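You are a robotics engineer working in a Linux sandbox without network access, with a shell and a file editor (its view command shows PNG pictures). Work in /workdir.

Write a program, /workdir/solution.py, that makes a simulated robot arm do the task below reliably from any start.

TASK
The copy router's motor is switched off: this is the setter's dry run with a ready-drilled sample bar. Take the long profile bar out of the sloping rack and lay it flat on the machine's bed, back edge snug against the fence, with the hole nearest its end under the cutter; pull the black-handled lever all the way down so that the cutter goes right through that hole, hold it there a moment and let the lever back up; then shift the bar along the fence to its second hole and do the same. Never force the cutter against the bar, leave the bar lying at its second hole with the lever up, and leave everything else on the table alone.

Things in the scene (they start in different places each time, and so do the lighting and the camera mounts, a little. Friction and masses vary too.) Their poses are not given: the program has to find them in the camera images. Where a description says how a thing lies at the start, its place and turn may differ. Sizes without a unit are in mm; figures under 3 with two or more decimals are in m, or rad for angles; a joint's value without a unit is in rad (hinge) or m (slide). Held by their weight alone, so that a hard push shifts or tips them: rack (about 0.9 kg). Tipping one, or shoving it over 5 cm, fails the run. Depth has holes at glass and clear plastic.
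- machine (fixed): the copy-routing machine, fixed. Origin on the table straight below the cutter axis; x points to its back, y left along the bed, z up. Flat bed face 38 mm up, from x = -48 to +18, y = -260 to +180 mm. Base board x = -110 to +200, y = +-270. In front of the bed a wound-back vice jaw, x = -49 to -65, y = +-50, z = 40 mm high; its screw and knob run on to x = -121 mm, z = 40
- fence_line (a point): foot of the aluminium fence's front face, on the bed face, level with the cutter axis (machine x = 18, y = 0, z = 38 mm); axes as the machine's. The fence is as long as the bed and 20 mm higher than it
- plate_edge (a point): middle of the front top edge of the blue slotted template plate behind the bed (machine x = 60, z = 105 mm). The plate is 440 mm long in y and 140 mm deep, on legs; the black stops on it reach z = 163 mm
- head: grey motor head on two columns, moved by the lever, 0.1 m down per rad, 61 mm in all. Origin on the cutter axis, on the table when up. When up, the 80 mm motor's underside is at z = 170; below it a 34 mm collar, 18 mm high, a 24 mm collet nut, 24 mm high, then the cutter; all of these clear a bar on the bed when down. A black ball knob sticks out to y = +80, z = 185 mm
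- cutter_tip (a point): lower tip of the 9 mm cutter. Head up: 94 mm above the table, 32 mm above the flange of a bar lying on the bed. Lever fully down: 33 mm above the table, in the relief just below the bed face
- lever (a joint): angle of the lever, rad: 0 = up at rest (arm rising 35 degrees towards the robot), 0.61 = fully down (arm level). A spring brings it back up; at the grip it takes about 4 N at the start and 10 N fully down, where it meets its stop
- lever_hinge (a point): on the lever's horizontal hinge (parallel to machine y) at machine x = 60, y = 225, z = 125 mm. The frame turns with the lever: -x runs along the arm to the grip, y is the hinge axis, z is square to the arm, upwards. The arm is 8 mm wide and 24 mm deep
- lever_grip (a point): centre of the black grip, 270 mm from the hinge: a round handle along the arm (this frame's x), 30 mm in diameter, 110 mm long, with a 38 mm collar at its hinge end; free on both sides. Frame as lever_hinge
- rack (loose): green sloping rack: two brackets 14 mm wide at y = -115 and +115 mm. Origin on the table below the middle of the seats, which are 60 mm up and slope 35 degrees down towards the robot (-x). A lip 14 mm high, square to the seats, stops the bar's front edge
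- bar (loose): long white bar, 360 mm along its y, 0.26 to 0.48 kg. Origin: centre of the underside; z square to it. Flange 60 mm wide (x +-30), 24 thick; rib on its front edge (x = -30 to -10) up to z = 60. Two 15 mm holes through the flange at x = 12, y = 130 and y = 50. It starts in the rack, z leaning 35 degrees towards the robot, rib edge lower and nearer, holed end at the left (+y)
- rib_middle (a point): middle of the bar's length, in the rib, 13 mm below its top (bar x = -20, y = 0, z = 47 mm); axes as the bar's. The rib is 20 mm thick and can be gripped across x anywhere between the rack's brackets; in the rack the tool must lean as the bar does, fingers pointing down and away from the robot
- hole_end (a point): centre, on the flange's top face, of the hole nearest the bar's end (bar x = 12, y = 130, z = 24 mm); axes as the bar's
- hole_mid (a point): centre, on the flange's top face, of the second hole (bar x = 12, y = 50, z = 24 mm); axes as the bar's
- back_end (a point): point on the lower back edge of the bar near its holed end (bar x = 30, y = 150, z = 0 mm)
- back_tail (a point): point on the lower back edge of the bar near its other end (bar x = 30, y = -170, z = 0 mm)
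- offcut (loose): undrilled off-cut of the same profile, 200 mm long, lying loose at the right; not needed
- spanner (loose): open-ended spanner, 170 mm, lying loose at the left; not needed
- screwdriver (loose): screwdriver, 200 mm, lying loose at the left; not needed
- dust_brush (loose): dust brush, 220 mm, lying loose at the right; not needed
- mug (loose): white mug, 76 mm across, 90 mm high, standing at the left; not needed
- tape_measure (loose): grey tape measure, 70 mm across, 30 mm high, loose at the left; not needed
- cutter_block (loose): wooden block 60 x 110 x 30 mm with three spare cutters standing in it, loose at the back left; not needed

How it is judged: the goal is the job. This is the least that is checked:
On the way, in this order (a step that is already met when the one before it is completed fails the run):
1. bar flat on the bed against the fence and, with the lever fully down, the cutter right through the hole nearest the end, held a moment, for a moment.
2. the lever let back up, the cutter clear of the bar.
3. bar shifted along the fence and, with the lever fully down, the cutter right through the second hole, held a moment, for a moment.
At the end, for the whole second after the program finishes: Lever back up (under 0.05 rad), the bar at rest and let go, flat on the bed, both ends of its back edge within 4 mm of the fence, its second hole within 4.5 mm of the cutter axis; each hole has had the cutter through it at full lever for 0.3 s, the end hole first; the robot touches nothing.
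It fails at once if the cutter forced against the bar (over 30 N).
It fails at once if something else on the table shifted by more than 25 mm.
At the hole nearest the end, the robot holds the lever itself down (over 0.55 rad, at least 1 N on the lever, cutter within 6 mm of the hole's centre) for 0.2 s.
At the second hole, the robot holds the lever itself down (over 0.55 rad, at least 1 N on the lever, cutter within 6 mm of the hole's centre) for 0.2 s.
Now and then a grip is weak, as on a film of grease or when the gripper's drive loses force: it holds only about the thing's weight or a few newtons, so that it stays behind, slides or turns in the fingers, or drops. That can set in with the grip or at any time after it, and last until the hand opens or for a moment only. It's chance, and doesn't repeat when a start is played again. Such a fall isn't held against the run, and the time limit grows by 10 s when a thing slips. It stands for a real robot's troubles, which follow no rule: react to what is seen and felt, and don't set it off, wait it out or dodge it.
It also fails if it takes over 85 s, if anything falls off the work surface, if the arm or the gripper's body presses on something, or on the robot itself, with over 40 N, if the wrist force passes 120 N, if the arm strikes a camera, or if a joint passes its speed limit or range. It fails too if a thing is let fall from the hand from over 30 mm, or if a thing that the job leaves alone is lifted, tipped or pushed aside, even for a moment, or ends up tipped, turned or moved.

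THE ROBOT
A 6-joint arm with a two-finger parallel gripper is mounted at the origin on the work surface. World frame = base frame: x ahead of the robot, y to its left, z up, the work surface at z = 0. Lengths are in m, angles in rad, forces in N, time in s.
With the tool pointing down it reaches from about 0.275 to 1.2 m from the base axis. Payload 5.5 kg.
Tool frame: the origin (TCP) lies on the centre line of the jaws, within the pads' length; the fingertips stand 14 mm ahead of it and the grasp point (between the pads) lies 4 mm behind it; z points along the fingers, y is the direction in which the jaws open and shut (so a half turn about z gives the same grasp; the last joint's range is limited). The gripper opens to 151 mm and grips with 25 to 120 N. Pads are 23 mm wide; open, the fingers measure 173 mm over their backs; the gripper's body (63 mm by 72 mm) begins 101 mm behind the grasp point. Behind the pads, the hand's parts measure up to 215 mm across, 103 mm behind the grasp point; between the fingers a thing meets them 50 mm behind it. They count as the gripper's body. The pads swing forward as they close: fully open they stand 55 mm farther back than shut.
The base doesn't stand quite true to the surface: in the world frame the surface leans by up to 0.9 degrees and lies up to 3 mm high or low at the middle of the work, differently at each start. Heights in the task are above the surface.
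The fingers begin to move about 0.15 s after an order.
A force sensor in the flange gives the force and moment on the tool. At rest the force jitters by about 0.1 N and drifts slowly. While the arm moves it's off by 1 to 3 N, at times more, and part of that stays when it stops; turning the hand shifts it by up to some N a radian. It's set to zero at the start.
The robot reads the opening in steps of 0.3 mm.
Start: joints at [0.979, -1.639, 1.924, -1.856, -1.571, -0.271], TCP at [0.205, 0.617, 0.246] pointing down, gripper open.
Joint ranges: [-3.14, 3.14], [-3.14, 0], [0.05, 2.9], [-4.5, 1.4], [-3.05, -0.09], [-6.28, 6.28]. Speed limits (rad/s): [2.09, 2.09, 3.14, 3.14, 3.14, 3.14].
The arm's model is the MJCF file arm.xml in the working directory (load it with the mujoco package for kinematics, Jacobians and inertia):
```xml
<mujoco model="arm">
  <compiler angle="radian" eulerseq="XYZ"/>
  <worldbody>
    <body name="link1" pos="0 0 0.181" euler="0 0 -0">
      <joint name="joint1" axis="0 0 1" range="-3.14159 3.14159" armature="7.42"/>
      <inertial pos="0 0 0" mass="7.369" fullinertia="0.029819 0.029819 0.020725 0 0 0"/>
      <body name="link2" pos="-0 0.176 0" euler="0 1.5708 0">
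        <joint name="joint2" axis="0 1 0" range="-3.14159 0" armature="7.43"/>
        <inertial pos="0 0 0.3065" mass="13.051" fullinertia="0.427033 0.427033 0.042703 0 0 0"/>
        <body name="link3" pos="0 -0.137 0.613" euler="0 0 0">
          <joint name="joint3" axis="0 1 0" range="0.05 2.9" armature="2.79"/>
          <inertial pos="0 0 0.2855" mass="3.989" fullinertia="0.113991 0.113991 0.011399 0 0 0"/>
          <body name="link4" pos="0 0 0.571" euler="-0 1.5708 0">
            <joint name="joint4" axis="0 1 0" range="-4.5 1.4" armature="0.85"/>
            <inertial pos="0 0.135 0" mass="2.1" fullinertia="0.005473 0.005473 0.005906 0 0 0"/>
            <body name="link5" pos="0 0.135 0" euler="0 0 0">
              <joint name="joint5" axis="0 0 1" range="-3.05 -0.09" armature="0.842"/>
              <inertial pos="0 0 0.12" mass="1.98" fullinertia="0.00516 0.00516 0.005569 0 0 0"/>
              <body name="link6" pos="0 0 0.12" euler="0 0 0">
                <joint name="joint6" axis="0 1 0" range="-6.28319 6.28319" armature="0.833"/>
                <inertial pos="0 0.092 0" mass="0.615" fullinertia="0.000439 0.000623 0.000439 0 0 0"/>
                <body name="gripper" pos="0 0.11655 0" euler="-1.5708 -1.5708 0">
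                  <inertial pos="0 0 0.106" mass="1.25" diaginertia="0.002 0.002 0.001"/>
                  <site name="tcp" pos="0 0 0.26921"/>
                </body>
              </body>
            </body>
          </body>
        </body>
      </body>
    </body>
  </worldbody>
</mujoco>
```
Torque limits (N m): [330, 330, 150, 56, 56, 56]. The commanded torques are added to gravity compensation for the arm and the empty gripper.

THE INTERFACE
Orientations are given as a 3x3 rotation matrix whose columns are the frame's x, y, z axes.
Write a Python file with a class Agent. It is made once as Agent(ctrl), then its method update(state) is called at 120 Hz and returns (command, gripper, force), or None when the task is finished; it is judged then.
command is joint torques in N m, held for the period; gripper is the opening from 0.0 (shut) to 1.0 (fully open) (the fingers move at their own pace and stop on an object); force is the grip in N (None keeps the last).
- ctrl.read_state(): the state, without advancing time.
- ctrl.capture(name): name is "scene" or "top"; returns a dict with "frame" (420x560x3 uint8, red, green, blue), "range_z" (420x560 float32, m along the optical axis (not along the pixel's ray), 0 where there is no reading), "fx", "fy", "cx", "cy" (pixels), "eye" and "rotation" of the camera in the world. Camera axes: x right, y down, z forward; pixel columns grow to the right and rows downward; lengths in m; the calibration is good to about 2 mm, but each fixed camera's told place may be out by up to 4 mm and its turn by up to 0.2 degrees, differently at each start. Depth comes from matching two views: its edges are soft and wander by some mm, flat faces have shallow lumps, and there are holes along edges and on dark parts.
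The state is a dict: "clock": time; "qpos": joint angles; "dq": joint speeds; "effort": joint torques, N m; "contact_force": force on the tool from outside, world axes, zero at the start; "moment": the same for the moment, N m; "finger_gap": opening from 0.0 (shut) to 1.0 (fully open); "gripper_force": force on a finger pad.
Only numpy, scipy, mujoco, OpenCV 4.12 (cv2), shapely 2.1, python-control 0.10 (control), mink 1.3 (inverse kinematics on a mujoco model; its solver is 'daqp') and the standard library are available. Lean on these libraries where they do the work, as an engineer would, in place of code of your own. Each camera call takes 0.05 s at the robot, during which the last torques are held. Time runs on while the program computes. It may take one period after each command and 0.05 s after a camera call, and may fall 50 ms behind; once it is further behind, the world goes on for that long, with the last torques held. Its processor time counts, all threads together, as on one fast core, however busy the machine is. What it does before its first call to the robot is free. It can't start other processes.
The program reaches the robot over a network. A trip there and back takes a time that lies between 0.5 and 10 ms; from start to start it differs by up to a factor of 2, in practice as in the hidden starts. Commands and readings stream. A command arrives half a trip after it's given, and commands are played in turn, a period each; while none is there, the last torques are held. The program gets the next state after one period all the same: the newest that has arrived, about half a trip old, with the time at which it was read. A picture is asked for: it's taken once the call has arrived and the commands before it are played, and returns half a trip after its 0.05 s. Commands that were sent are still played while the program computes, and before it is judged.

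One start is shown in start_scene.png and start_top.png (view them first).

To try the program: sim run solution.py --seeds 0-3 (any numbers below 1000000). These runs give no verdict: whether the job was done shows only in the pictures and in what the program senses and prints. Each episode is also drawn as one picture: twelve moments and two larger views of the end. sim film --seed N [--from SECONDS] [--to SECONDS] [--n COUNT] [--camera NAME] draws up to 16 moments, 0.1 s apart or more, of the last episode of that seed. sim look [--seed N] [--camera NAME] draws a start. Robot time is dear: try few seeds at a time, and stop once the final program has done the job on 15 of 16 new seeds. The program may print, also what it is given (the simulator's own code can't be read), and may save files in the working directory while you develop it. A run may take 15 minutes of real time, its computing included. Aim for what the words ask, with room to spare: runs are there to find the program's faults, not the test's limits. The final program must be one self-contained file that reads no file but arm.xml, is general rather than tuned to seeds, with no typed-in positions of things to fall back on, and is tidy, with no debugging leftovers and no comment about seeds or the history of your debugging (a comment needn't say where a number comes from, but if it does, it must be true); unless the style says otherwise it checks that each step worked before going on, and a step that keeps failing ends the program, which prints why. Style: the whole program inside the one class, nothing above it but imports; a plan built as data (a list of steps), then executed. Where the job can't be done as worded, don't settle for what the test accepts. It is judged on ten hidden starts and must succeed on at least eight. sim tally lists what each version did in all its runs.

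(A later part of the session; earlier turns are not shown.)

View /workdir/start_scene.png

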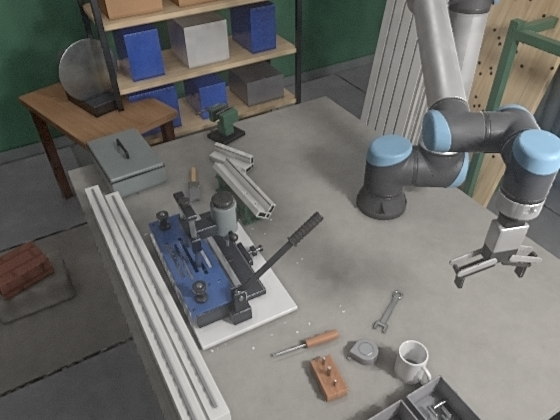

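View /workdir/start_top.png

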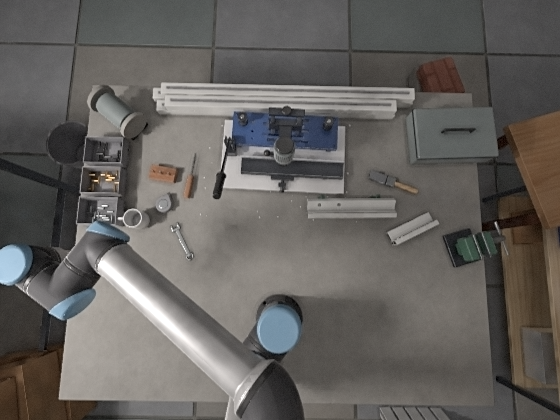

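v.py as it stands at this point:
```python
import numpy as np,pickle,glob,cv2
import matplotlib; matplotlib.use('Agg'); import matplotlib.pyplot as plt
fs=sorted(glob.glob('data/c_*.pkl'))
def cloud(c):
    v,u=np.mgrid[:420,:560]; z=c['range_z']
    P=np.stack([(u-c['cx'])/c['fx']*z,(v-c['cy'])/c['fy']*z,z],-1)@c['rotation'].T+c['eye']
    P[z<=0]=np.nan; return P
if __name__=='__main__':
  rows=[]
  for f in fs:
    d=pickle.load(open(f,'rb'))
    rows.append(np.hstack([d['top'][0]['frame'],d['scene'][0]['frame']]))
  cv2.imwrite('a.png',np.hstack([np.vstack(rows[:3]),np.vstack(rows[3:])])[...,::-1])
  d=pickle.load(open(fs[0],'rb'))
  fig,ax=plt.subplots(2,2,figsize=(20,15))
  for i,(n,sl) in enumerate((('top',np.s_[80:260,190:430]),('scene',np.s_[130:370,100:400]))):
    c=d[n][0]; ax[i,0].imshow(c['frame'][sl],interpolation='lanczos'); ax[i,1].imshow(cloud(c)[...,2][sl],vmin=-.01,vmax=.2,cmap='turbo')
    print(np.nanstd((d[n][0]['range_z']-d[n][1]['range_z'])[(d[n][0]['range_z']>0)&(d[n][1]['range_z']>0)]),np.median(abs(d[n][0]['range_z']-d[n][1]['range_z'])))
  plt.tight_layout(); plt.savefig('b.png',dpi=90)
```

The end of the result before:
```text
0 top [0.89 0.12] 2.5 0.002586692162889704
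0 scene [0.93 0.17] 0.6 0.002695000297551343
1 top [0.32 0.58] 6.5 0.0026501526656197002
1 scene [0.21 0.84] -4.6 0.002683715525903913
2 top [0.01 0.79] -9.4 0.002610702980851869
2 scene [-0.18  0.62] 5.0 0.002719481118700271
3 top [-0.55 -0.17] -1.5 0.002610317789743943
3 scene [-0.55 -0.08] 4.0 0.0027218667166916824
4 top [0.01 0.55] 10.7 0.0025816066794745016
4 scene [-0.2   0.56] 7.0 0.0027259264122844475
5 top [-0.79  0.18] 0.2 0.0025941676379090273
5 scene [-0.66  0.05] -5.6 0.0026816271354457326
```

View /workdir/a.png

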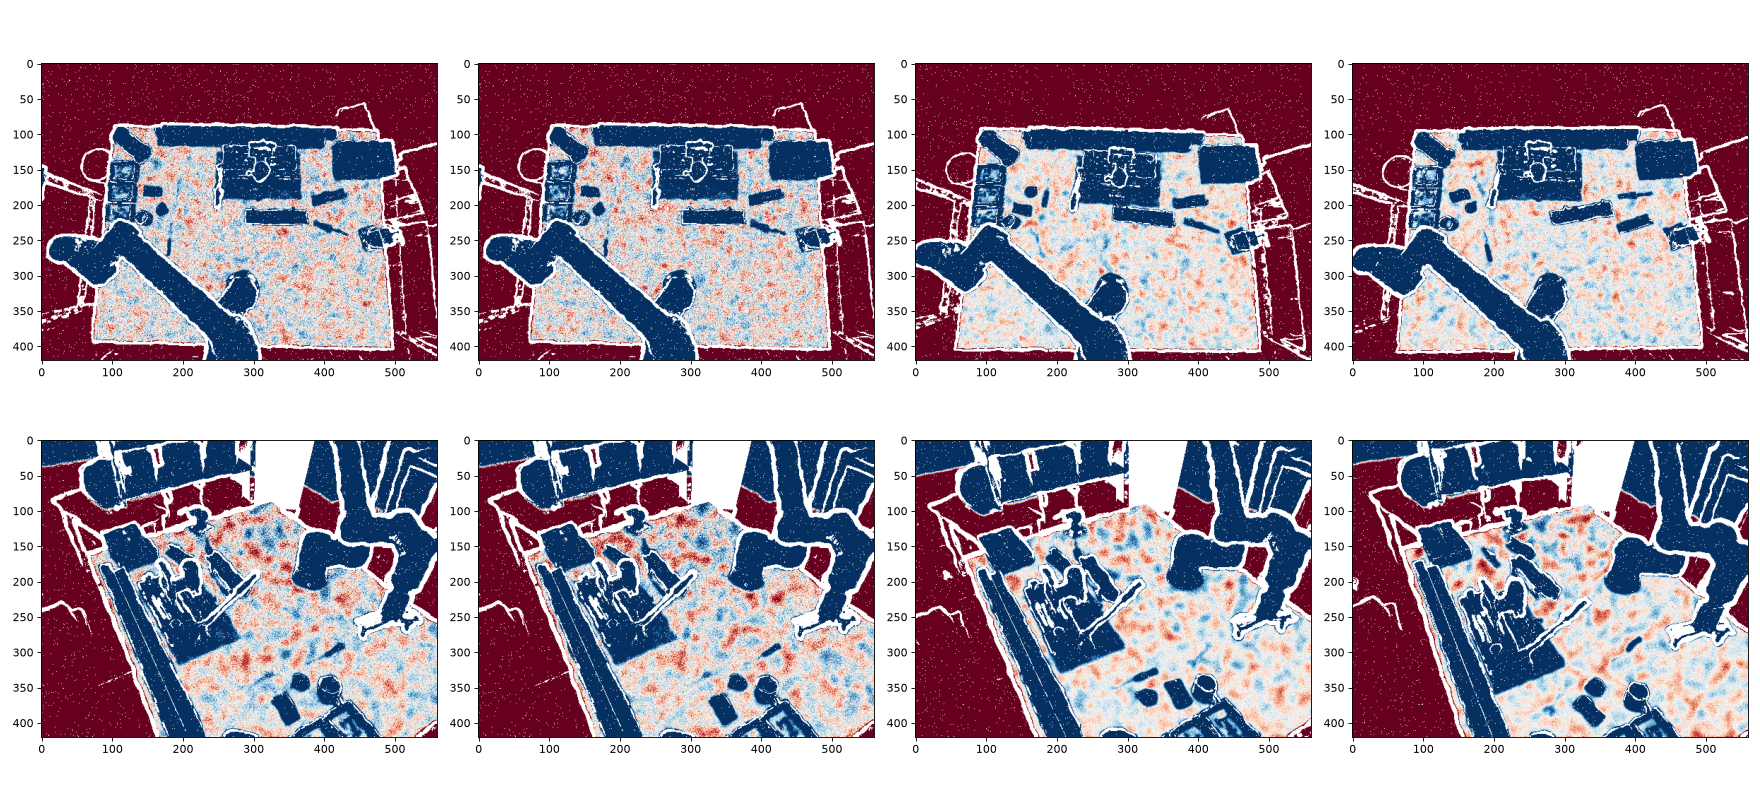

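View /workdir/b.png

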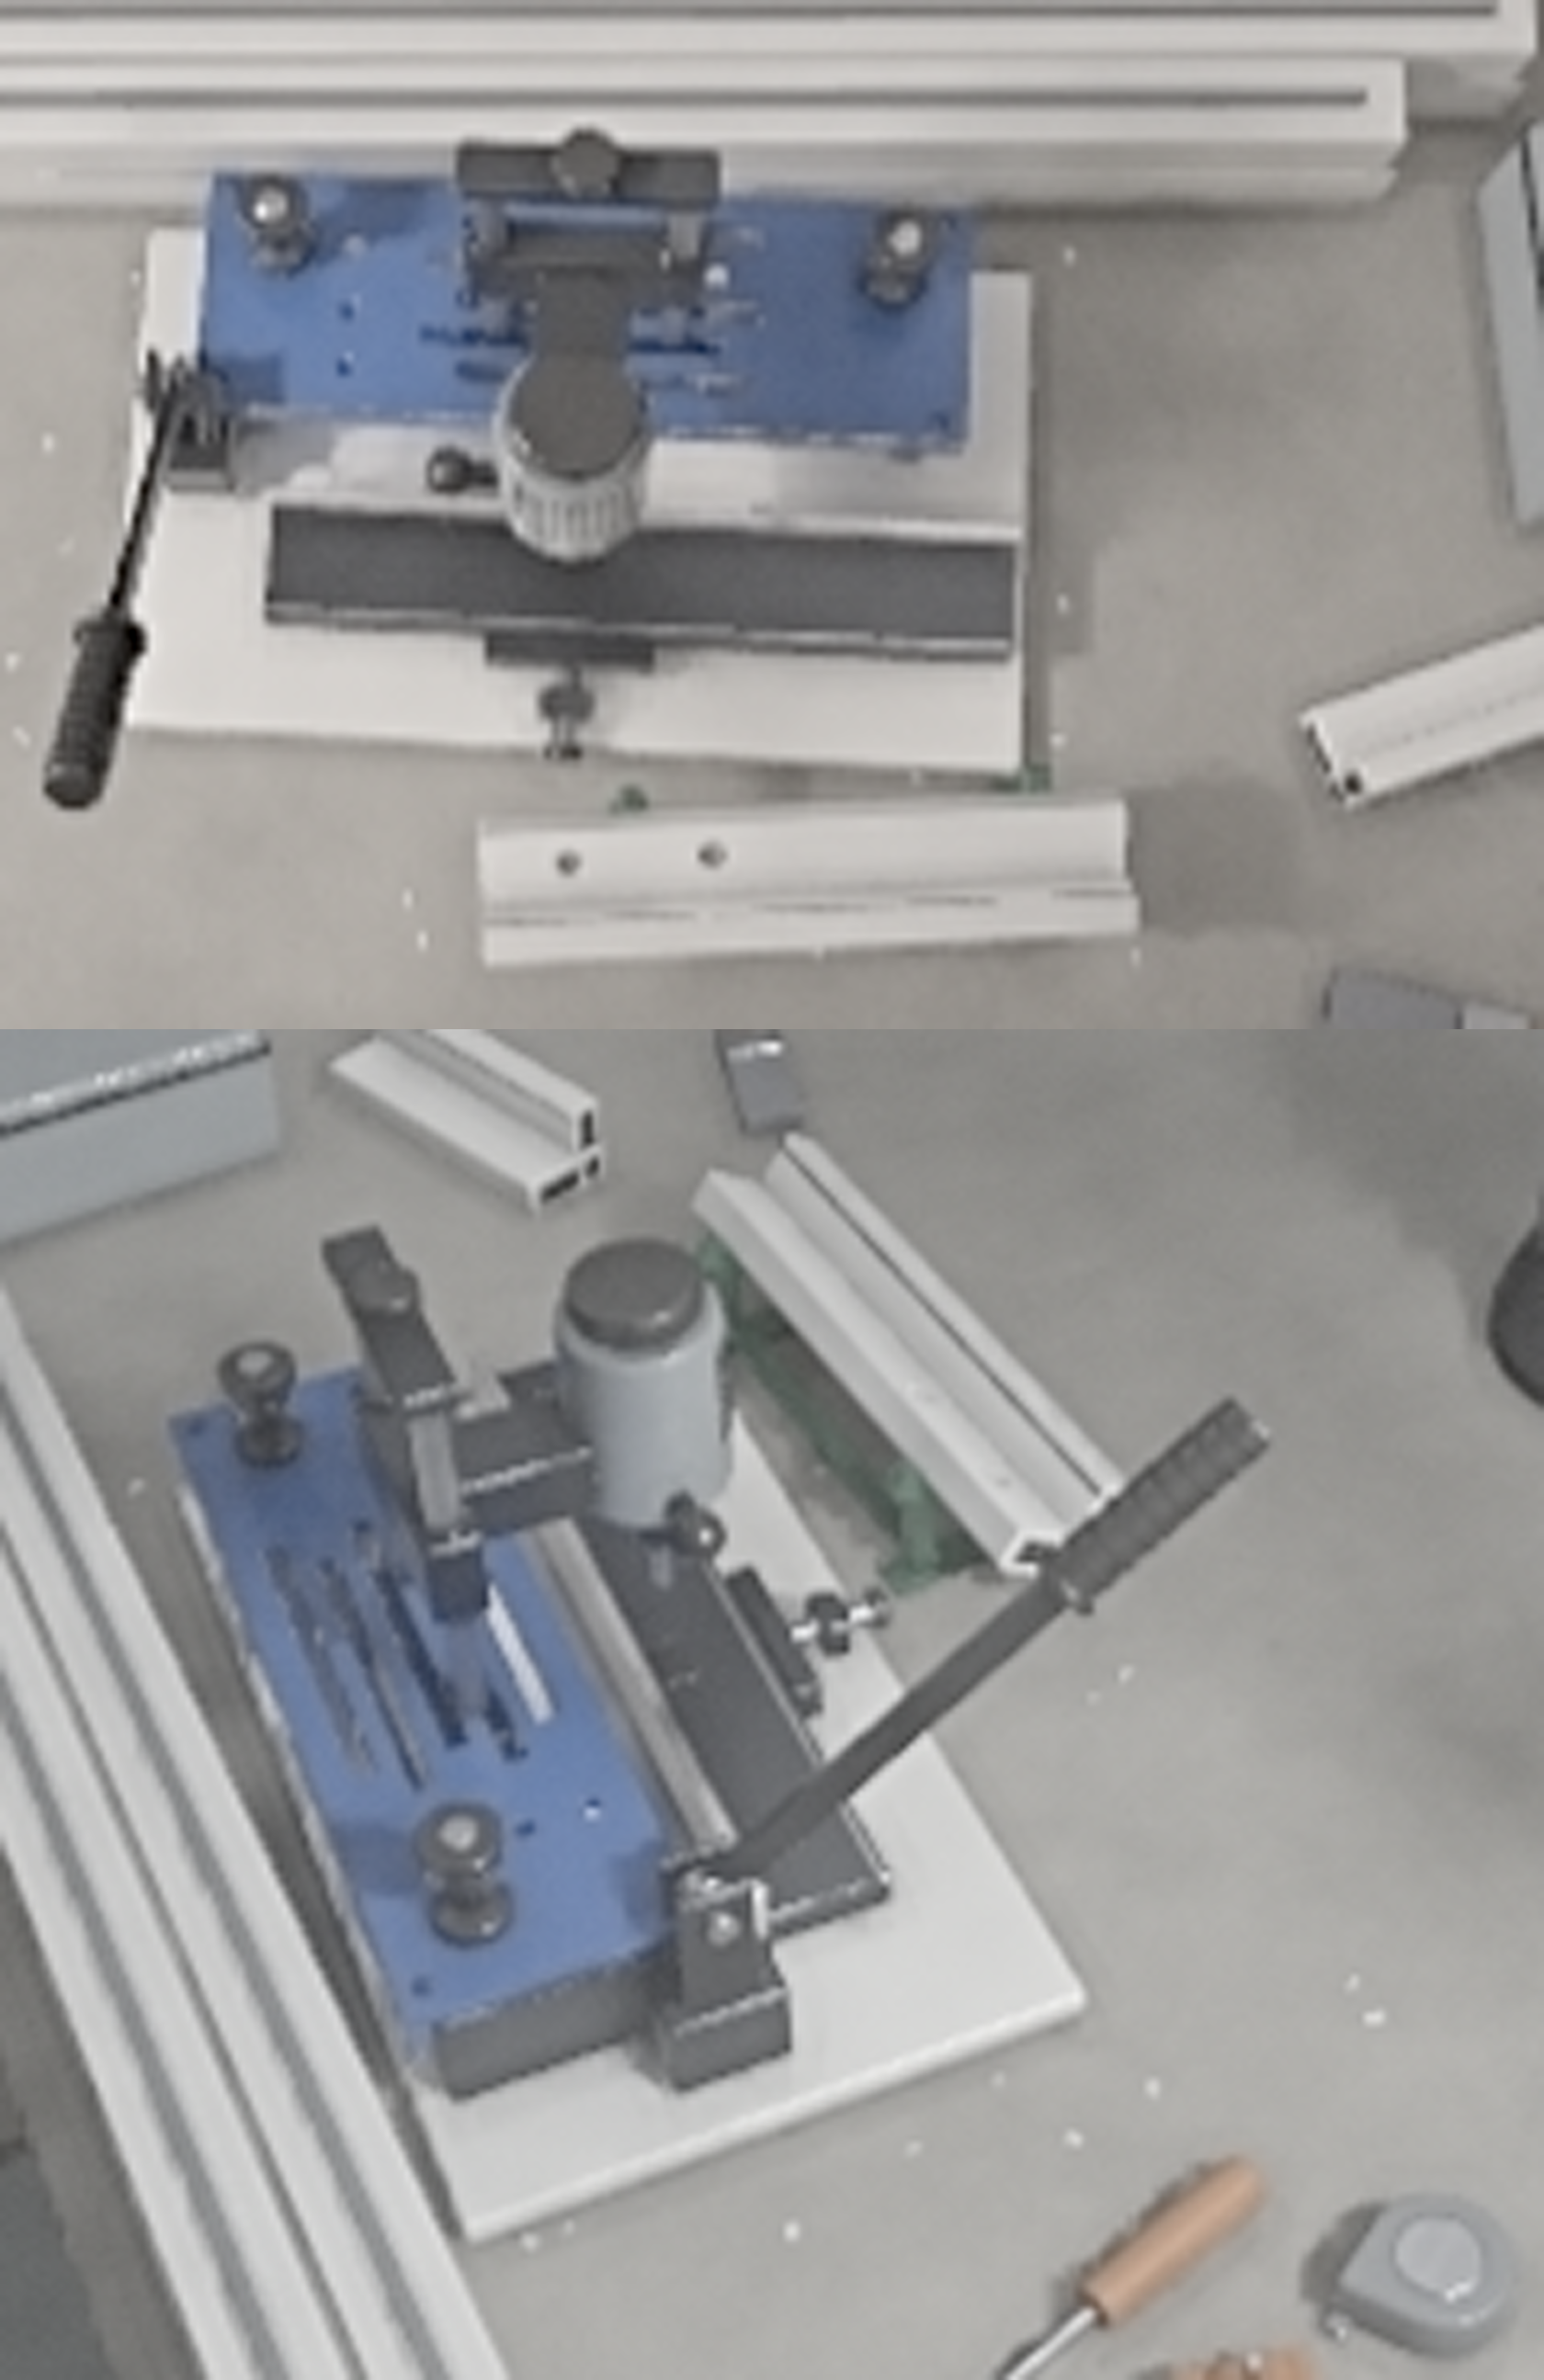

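```bash
cd /workdir; cat > p1.py <<'E'
from v import *
from scipy.spatial.transform import Rotation as Rot
from scipy.ndimage import map_coordinates
from scipy.optimize import least_squares
def T(p):
    M=np.eye(4); M[:3,:3]=Rot.from_rotvec(p[3:]).as_matrix(); M[:3,3]=p[:3]; return M
def ap(M,P): return P@M[:3,:3].T+M[:3,3]
def proj(c,C,P):
    q=(P-C[:3,3])@C[:3,:3]; return q[...,:2]/q[...,2:]*[c['fx'],c['fy']]+[c['cx'],c['cy']]
zb=.016
E={'top':[ # a,b, bright side
 ('base front L',(-110,240,zb*500),(-110,30,zb*500),(1,0,0)),('base front R',(-110,-30,zb*500),(-110,-260,zb*500),(1,0,0)),
 ('base right',(40,-270,zb*1e3),(190,-270,zb*1e3),(0,1,0)),('base left',(120,270,zb*1e3),(190,270,zb*1e3),(0,-1,0)),
 ('base right f',(-105,-270,zb*1e3),(-65,-270,zb*1e3),(0,1,0)),
 ('plate right',(70,-220,105),(150,-220,105),(0,-1,0)),('plate left',(100,220,105),(150,220,105),(0,1,0)),
 ('plate front R',(60,-210,101),(60,-60,101),(-1,0,0)),('plate front L',(60,160,101),(60,60,101),(-1,0,0)),
 ('plate back R',(200,-140,105),(200,-90,105),(1,0,0)),('plate back L',(200,140,105),(200,90,105),(1,0,0)),
 ('bed left',(-42,180,38),(12,180,38),(0,1,0)),('bed right',(-42,-260,38),(12,-260,38),(0,-1,0)),
 ('fence R',(18,-250,38),(18,-60,38),(1,0,0)),('fence L',(18,170,38),(18,60,38),(1,0,0)),
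 ('motor L',(0,40,185),(0,40,240),(0,0,0)),('motor R',(0,-40,185),(0,-40,240),(0,0,0)),
 ('grip L',(60-235*.819,240,125+235*.574),(60-315*.819,240,125+315*.574),(0,1,0)),('grip R',(60-235*.819,210,125+235*.574),(60-315*.819,210,125+315*.574),(0,-1,0))],
 'scene':[('base left',(-100,270,0),(190,270,0),(0,-1,0)),('base front',(-110,260,zb*1e3),(-110,20,zb*1e3),(1,0,0)),
 ('plate front',(60,170,105),(60,60,105),(-1,0,0)),('plate right',(130,-220,105),(190,-220,105),(0,-1,0)),
 ('plate left',(90,220,101),(190,220,101),(0,-1,0)),('bed front',(-48,170,38),(-48,60,38),(-1,0,0)),
 ('arm up',(60-50*.819+12*.574,221,125+50*.574+12*.819),(60-200*.819+12*.574,221,125+200*.574+12*.819),(.574,0,.819)),
 ('arm lo',(60-50*.819-12*.574,229,125+50*.574-12*.819),(60-200*.819-12*.574,229,125+200*.574-12*.819),(-.574,0,-.819)),
 ]}
def meas(c,C,M,edges,r):
    out=[]
    for name,a,b,s in edges:
        a,b,s=np.array(a)*1e-3,np.array(b)*1e-3,np.array(s)*1e-3
        P=np.linspace(a,b,int(np.linalg.norm(a-b)/.005)); uv=proj(c,C,ap(M,P))
        t=uv[-1]-uv[0]; n=np.array([t[1],-t[0]])/np.linalg.norm(t)
        if (proj(c,C,ap(M,P[0]+s))-uv[0])@n<0:n=-n
        k=np.arange(-r-.5,r+.51,.1); q=uv[:,None]+k[:,None]*n
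        I=map_coordinates(c['g'],[q[...,1],q[...,0]],order=3,prefilter=False); G=I[:,10:]-I[:,:-10]
        if not s.any(): G=abs(G)
        i=G.argmax(1); ok=(i>0)&(i<G.shape[1]-1)&(G.max(1)>5)
        out.append((name,P[ok],uv[ok]+k[5:-5][i[ok],None]*n,n))
    return out
def fit(f,show=False):
    d=pickle.load(open(f,'rb')); cs={};Cs={};ns={}
    for n in d:
        c=dict(d[n][0]); c['rgb']=np.mean([x['frame'] for x in d[n]],0); c['g']=c['rgb']@[.299,.587,.114]; c['P']=P=np.mean([cloud(x) for x in d[n]],0); cs[n]=c
        C=np.eye(4);C[:3,:3]=c['rotation'];C[:3,3]=c['eye'];Cs[n]=C
        m=(abs(P[...,2])<.025)&(P[...,0]>-.1)&(P[...,0]<.95)&(abs(P[...,1])<.7)
        A=np.dstack([P[...,0]-.6,P[...,1],np.ones_like(m)]); k=m
        for t in(.012,.008,.006,.006):
            w=np.linalg.lstsq(A[k],P[k][:,2],rcond=None)[0]; r=P[...,2]-A@w; k=m&(abs(r)<t)
        c['h']=r; c['w']=w; ns[n]=C[:3,:3].T@np.array([-w[0],-w[1],1])
    c=cs['top']; rgb=c['rgb']; m=(rgb[...,2]>1.5*rgb[...,0])&(abs(c['h']-.105)<.015)
    (x,y),(a,b),an=cv2.minAreaRect(c['P'][m][:,:2].astype('f'))
    yaw=np.radians((an+45)%90-45)
    M0=T([x-.13*np.cos(yaw),y-.13*np.sin(yaw),0,0,0,yaw])
    p=np.zeros(18)
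    def un(p): return M0@T(p[:6]),{n:Cs[n]@T(p[6+6*i:12+6*i]) for i,n in enumerate(Cs)}
    for r in (4,3,1.5,1.5):
        M,C=un(p); ms={n:meas(cs[n],C[n],M,E[n],r) for n in cs}
        def res(p):
            M,C=un(p); o=[]
            for n in cs:
                o+=[np.arctan(((proj(cs[n],C[n],ap(M,P))-uv)@nn)/r*2)*r/2/.7 for _,P,uv,nn in ms[n]]
                o.append((M[:3,:3].T@C[n][:3,:3]@ns[n])[:2]/.0005)
            return np.r_[np.concatenate(o),p[6:]/np.tile([.002]*3+[.0015]*3,2),M[2,3]/.002]
        p=least_squares(res,p,x_scale=1e-3).x
    M,C=un(p)
    print(f,np.round([a,b],3),(M[:3,3]*1e3).round(1),np.degrees(yaw).round(1),(p*1e3).round(1))
    c=cs['top']; Pm=ap(np.linalg.inv(M),c['P']); m=(abs(Pm[...,0]+.085)<.012)&(abs(abs(Pm[...,1])-.14)<.07); print(' base h',np.nanmedian(c['h'][m]))
    return {(n,nm):np.median((uv-proj(cs[n],C[n],ap(M,P)))@nn) if len(P) else np.nan for n in cs for nm,P,uv,nn in ms[n]},cs,C,M
if __name__=='__main__':
    R=[fit(f) for f in fs]
    for k in R[0][0]: print(f'{str(k):30}',np.round([r[0][k] for r in R],2))
    fig,ax=plt.subplots(2,2,figsize=(20,16))
    for j in range(2):
      _,cs,C,M=R[j*3]
      for i,n in enumerate(cs):
        ax[i,j].imshow((cs[n]['rgb']/255)**.7,interpolation='bicubic')
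        for _,a,b,s in E[n]: ax[i,j].plot(*proj(cs[n],C[n],ap(M,np.array([a,b])*1e-3)).T,'r',lw=.8)
        u=proj(cs[n],C[n],ap(M,np.array([.02,0,.08]))); w=80 if n=='top' else 105; ax[i,j].axis([u[0]-w,u[0]+w,u[1]+w*.8,u[1]-w*.8])
    plt.tight_layout(); plt.savefig('a.png',dpi=90)
E
python p1.py
```

View /workdir/a.png

```text
data/c_0.21269.pkl [0.14  0.426] [642.7 -92.9  -1.9] 0.9 [  3.4  -5.4  -1.9   1.5 -15.6  -5.3   2.    1.5  -0.4  -0.1   0.6   0.
  -0.3   0.3  -3.    1.   -0.1  -0.1]
 base h 0.015422499057375336
data/c_0.21775.pkl [0.431 0.137] [625.1 -30.2  -2.6] -2.7 [-0.7  0.1 -2.6 11.4 -3.5 -2.2  2.3  3.1 -0.3 -1.6 -0.8  0.5 -1.6  0.2
 -4.5  2.4 -2.1  0.6]
 base h 0.014658137224338567
data/c_0.22136.pkl [0.431 0.151] [645.3  58.5  -3.9] -1.1 [-6.8 -4.1 -3.9 10.9  2.  -7.9  2.3  0.1 -0.4 -1.7  2.7 -0.1  0.9 -1.2
 -3.9 -0.8 -0.1  0.9]
 base h 0.015322121152626501
data/c_0.22591.pkl [0.434 0.138] [647.   36.5  -2.3] -2.7 [-0.1 -1.9 -2.3 -3.3  9.6 -3.   2.6  1.5 -1.4 -0.2 -0.1 -0.3 -0.2  1.
 -3.2  1.1 -0.   0.7]
 base h 0.0157984869239228
data/c_0.22744.pkl [0.431 0.137] [ 6.365e+02 -0.000e+00  2.000e-01] -4.3 [-0.4 -6.5  0.2  8.8  2.7 17.8  3.2  3.8  0.5 -2.4  0.7  0.3 -1.7  2.2
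 -4.  -0.3 -1.8  0.2]
 base h 0.01587182593944169
data/c_0.23062.pkl [0.124 0.42 ] [638.4  81.4  -1.7] 4.2 [  9.6   3.6  -1.7   2.6  12.5 -16.3   1.    0.4  -1.2   1.1   1.4   0.1
  -0.    0.3  -1.2  -0.3   0.7  -1.2]
 base h 0.015306281345644974
('top', 'base front L')        [-0.09 -0.1  -0.11 -0.11 -0.2  -0.2 ]
('top', 'base front R')        [-0.29 -0.2  -0.6  -0.2  -0.31 -0.21]
('top', 'base right')          [ 0.1   0.1  -0.01  0.05  0.1   0.24]
('top', 'base left')           [-0.09  0.1   0.2   0.3   0.21  0.42]
('top', 'base right f')        [0.01 0.2  0.19 0.1  0.1  0.29]
('top', 'plate right')         [-0.    0.3  -0.09  0.1   0.1   0.11]
('top', 'plate left')          [-0.31 -0.2  -0.4  -0.3  -0.21 -0.22]
('top', 'plate front R')       [ 0.1  -0.21 -0.1  -0.09 -0.14  0.41]
('top', 'plate front L')       [-0.41 -0.26   nan -0.59 -0.39   nan]
('top', 'plate back R')        [-0.2  -0.44   nan -1.01  0.98  0.79]
('top', 'plate back L')        [-0.45 -0.39   nan   nan -0.21   nan]
('top', 'bed left')            [-0.   -0.15 -0.21 -0.25 -0.26  0.33]
('top', 'bed right')           [-0.4  -0.15  0.06 -0.1  -0.1   0.36]
('top', 'fence R')             [0.7  0.61 0.4  0.39 0.39 0.39]
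('top', 'fence L')             [0.41 0.31 0.4  0.34 0.49 0.65]
('top', 'motor L')             [0.25 0.05 0.34 0.65 0.2  0.08]
('top', 'motor R')             [-0.75  0.2   0.69  0.7   0.5   0.53]
('top', 'grip L')              [-0.2  -0.1   0.09 -0.01 -0.11 -0.02]
('top', 'grip R')              [-0.15 -0.15  0.16  0.01 -0.09  0.22]
('scene', 'base left')         [0.19 0.29 0.28 0.16 0.29 1.73]
('scene', 'base front')        [0.1  0.1  0.1  0.09 0.1  1.27]
('scene', 'plate front')       [-0.1   0.05  0.01  0.01  0.06  0.2 ]
('scene', 'plate right')       [-0.18 -0.61 -0.26 -0.25 -0.22  1.  ]
('scene', 'plate left')        [-1.01 -1.11 -1.24 -1.2  -0.92  0.11]
('scene', 'bed front')         [ 0.1   0.3   0.2   0.11  0.2  -0.55]
('scene', 'arm up')            [-1.12 -1.21 -1.08 -1.1  -1.12 -0.59]
('scene', 'arm lo')            [ 0.02  0.06  0.03 -0.1   0.02 -0.22]
```

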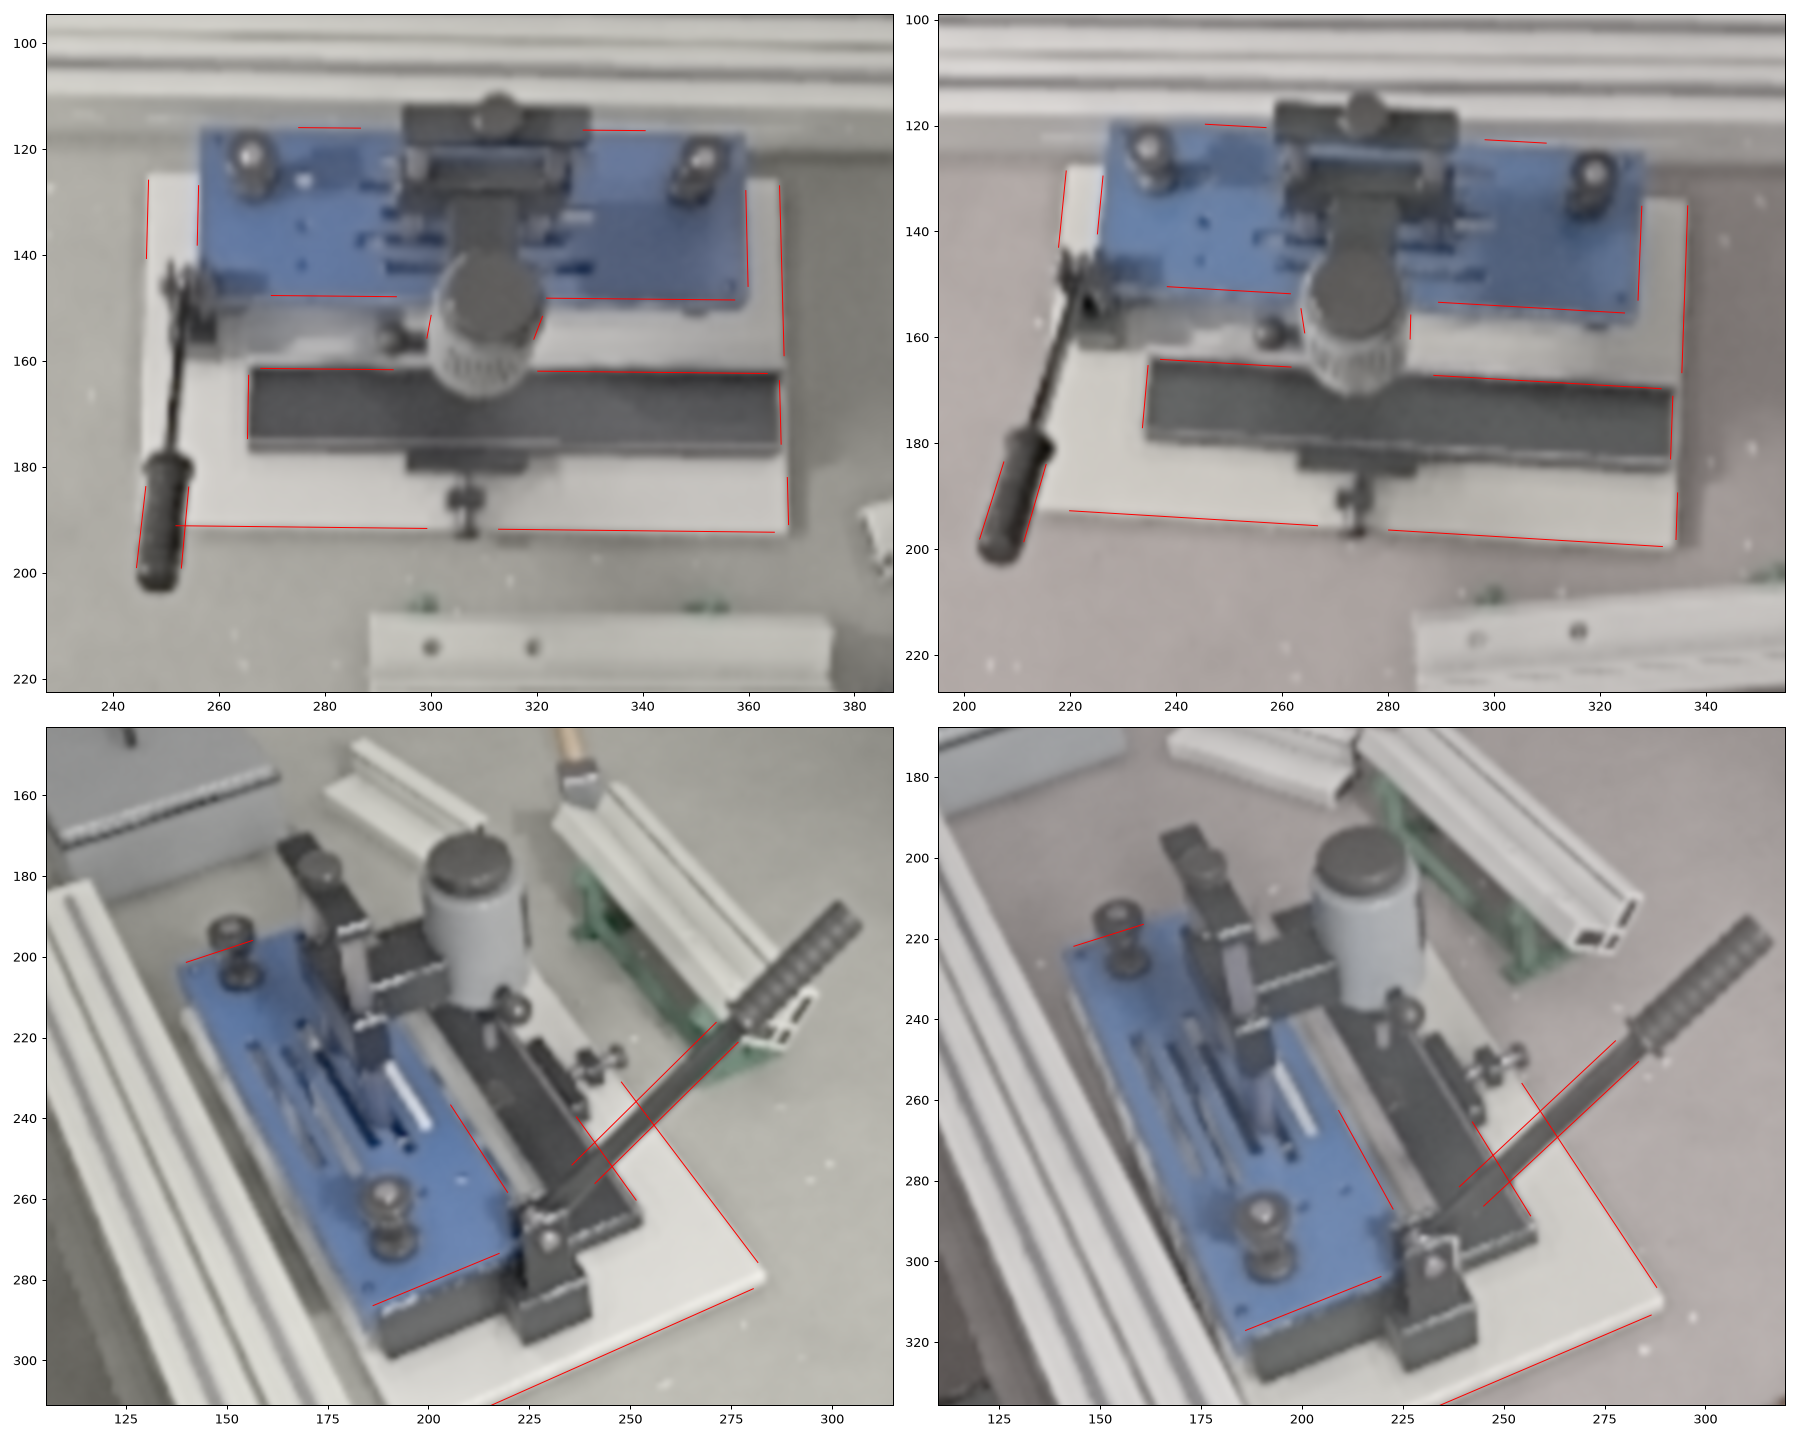

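```bash
cd /workdir; cat > k.py <<'E'
import mujoco,mink,numpy as np,time
from scipy.spatial.transform import Rotation as Rot
m=mujoco.MjModel.from_xml_path('arm.xml'); c=mink.Configuration(m); q0=np.array([0.979, -1.639, 1.924, -1.856, -1.571, -0.271]); c.update(q0)
print(c.get_transform_frame_to_world('tcp','site').as_matrix().round(3))
t=mink.FrameTask('tcp','site',1,1)
def ik(p,R):
    c.update(np.array([-.5,-1.7,2.2,-2,-1.57,-.3])); M=np.eye(4);M[:3,:3]=R;M[:3,3]=p; t.set_target(mink.SE3.from_matrix(M))
    t0=time.time()
    for i in range(100): c.integrate_inplace(mink.solve_ik(c,[t],1,'daqp',1e-6)*.3,1)
    return c.q.round(2),np.abs(t.compute_error(c)).max().round(4),c.data.xpos[4].round(2),c.data.xpos[6].round(2),round((time.time()-t0)*10,2)
D=np.array([[0,-1,0],[-1,0,0],[0,0,-1.]])
for x in(.36,.40,.44):
  for y in(-.08,-.14,-.26):
    for so in (0,.05):
      R=Rot.from_euler('y',-35,degrees=True).as_matrix()@D
      print(x,y,so,*ik(np.array([x,y,.09])-so*R[:,2],R))
E
python k.py
python - <<'E'
import sys; sys.path.insert(0,'/workdir')
import os; os.chdir('/workdir')
from v import *
for f in fs:
    d=pickle.load(open(f,'rb')); P=cloud(d['top'][0]); m=(P[...,2]>.07)&(P[...,2]<.14)&(P[...,0]>.25)&(P[...,0]<.56)&(P[...,1]<.1)&(P[...,1]>-.55)
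    print(cv2.minAreaRect(P[m][:,:2].astype('f')))
E
```

```text
[[ 0.315  0.949  0.     0.205]
 [ 0.949 -0.315  0.     0.617]
 [ 0.     0.    -1.     0.246]
 [ 0.     0.     0.     1.   ]]
0.36 -0.08 0 [-2.05 -3.14  2.66 -0.78 -1.04 -0.57] 0.0091 [0.08 0.08 0.44] [ 0.15 -0.09  0.41] 0.13
0.36 -0.08 0.05 [-1.97 -3.03  2.61 -0.81 -0.98 -0.52] 0.0591 [0.07 0.07 0.48] [ 0.15 -0.09  0.44] 0.12
0.36 -0.14 0 [-1.87 -2.87  2.72 -1.22 -0.99 -0.36] 0.0 [0.04 0.01 0.43] [ 0.14 -0.14  0.41] 0.13
0.36 -0.14 0.05 [-2.26 -2.97  2.59 -0.78 -1.11 -0.79] 0.0 [0.08 0.03 0.5 ] [ 0.11 -0.14  0.45] 0.13
0.36 -0.26 0 [-1.71 -2.3   2.7  -1.87 -0.97 -0.17] 0.0 [ 0.02 -0.12  0.42] [ 0.14 -0.26  0.41] 0.13
0.36 -0.26 0.05 [-1.83 -2.4   2.62 -1.61 -0.98 -0.32] 0.0 [ 0.01 -0.11  0.47] [ 0.11 -0.26  0.45] 0.13
0.4 -0.08 0 [-1.52 -2.9   2.77 -1.48 -0.96  0.07] 0.0 [0.04 0.03 0.4 ] [ 0.18 -0.08  0.41] 0.14
0.4 -0.08 0.05 [-2.05 -3.1   2.59 -0.74 -1.03 -0.57] 0.0103 [0.09 0.08 0.48] [ 0.15 -0.08  0.45] 0.13
0.4 -0.14 0 [-1.54 -2.65  2.77 -1.71 -0.96  0.04] 0.0 [ 0.04 -0.02  0.4 ] [ 0.18 -0.14  0.41] 0.12
0.4 -0.14 0.05 [-1.76 -2.79  2.67 -1.31 -0.97 -0.23] 0.0 [0.04 0.   0.46] [ 0.15 -0.14  0.45] 0.13
0.4 -0.26 0 [-1.55 -2.19  2.69 -2.08 -0.96  0.02] 0.0 [ 0.04 -0.14  0.4 ] [ 0.18 -0.26  0.41] 0.12
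0.4 -0.26 0.05 [-1.67 -2.32  2.63 -1.81 -0.96 -0.12] 0.0 [ 0.03 -0.13  0.45] [ 0.15 -0.26  0.45] 0.12
0.44 -0.08 0 [-1.19 -2.57  2.81 -2.06 -1.01  0.45] 0.0 [ 0.05 -0.02  0.38] [ 0.22 -0.08  0.41] 0.12
0.44 -0.08 0.05 [-1.4  -2.8   2.72 -1.61 -0.97  0.2 ] 0.0 [0.04 0.01 0.43] [ 0.19 -0.08  0.45] 0.12
0.44 -0.14 0 [-1.3  -2.42  2.78 -2.12 -0.98  0.32] 0.0 [ 0.06 -0.06  0.38] [ 0.22 -0.14  0.41] 0.12
0.44 -0.14 0.05 [-1.46 -2.61  2.7  -1.74 -0.96  0.13] 0.0 [ 0.04 -0.04  0.44] [ 0.19 -0.14  0.45] 0.12
0.44 -0.26 0 [-1.41 -2.08  2.68 -2.29 -0.97  0.2 ] 0.0 [ 0.07 -0.16  0.39] [ 0.22 -0.26  0.41] 0.12
0.44 -0.26 0.05 [-1.51 -2.23  2.63 -2.02 -0.96  0.07] 0.0 [ 0.05 -0.15  0.44] [ 0.19 -0.26  0.45] 0.12
((0.41378253698349, -0.1986231952905655), (0.0881638303399086, 0.35842519998550415), 0.012607356533408165)
((0.44381844997406006, -0.18974141776561737), (0.3657066822052002, 0.09111539274454117), 84.49357604980469)
((0.44399720430374146, -0.19053766131401062), (0.08118811249732971, 0.35694819688796997), 7.591297626495361)
((0.4351332187652588, -0.19067907333374023), (0.08757191151380539, 0.36103060841560364), 7.6233720779418945)
((0.4552517235279083, -0.21874916553497314), (0.09658238291740417, 0.5503785610198975), 3.861664295196533)
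((0.43052729964256287, -0.1363973468542099), (0.35584092140197754, 0.08686050027608871), 86.3959732055664)
```

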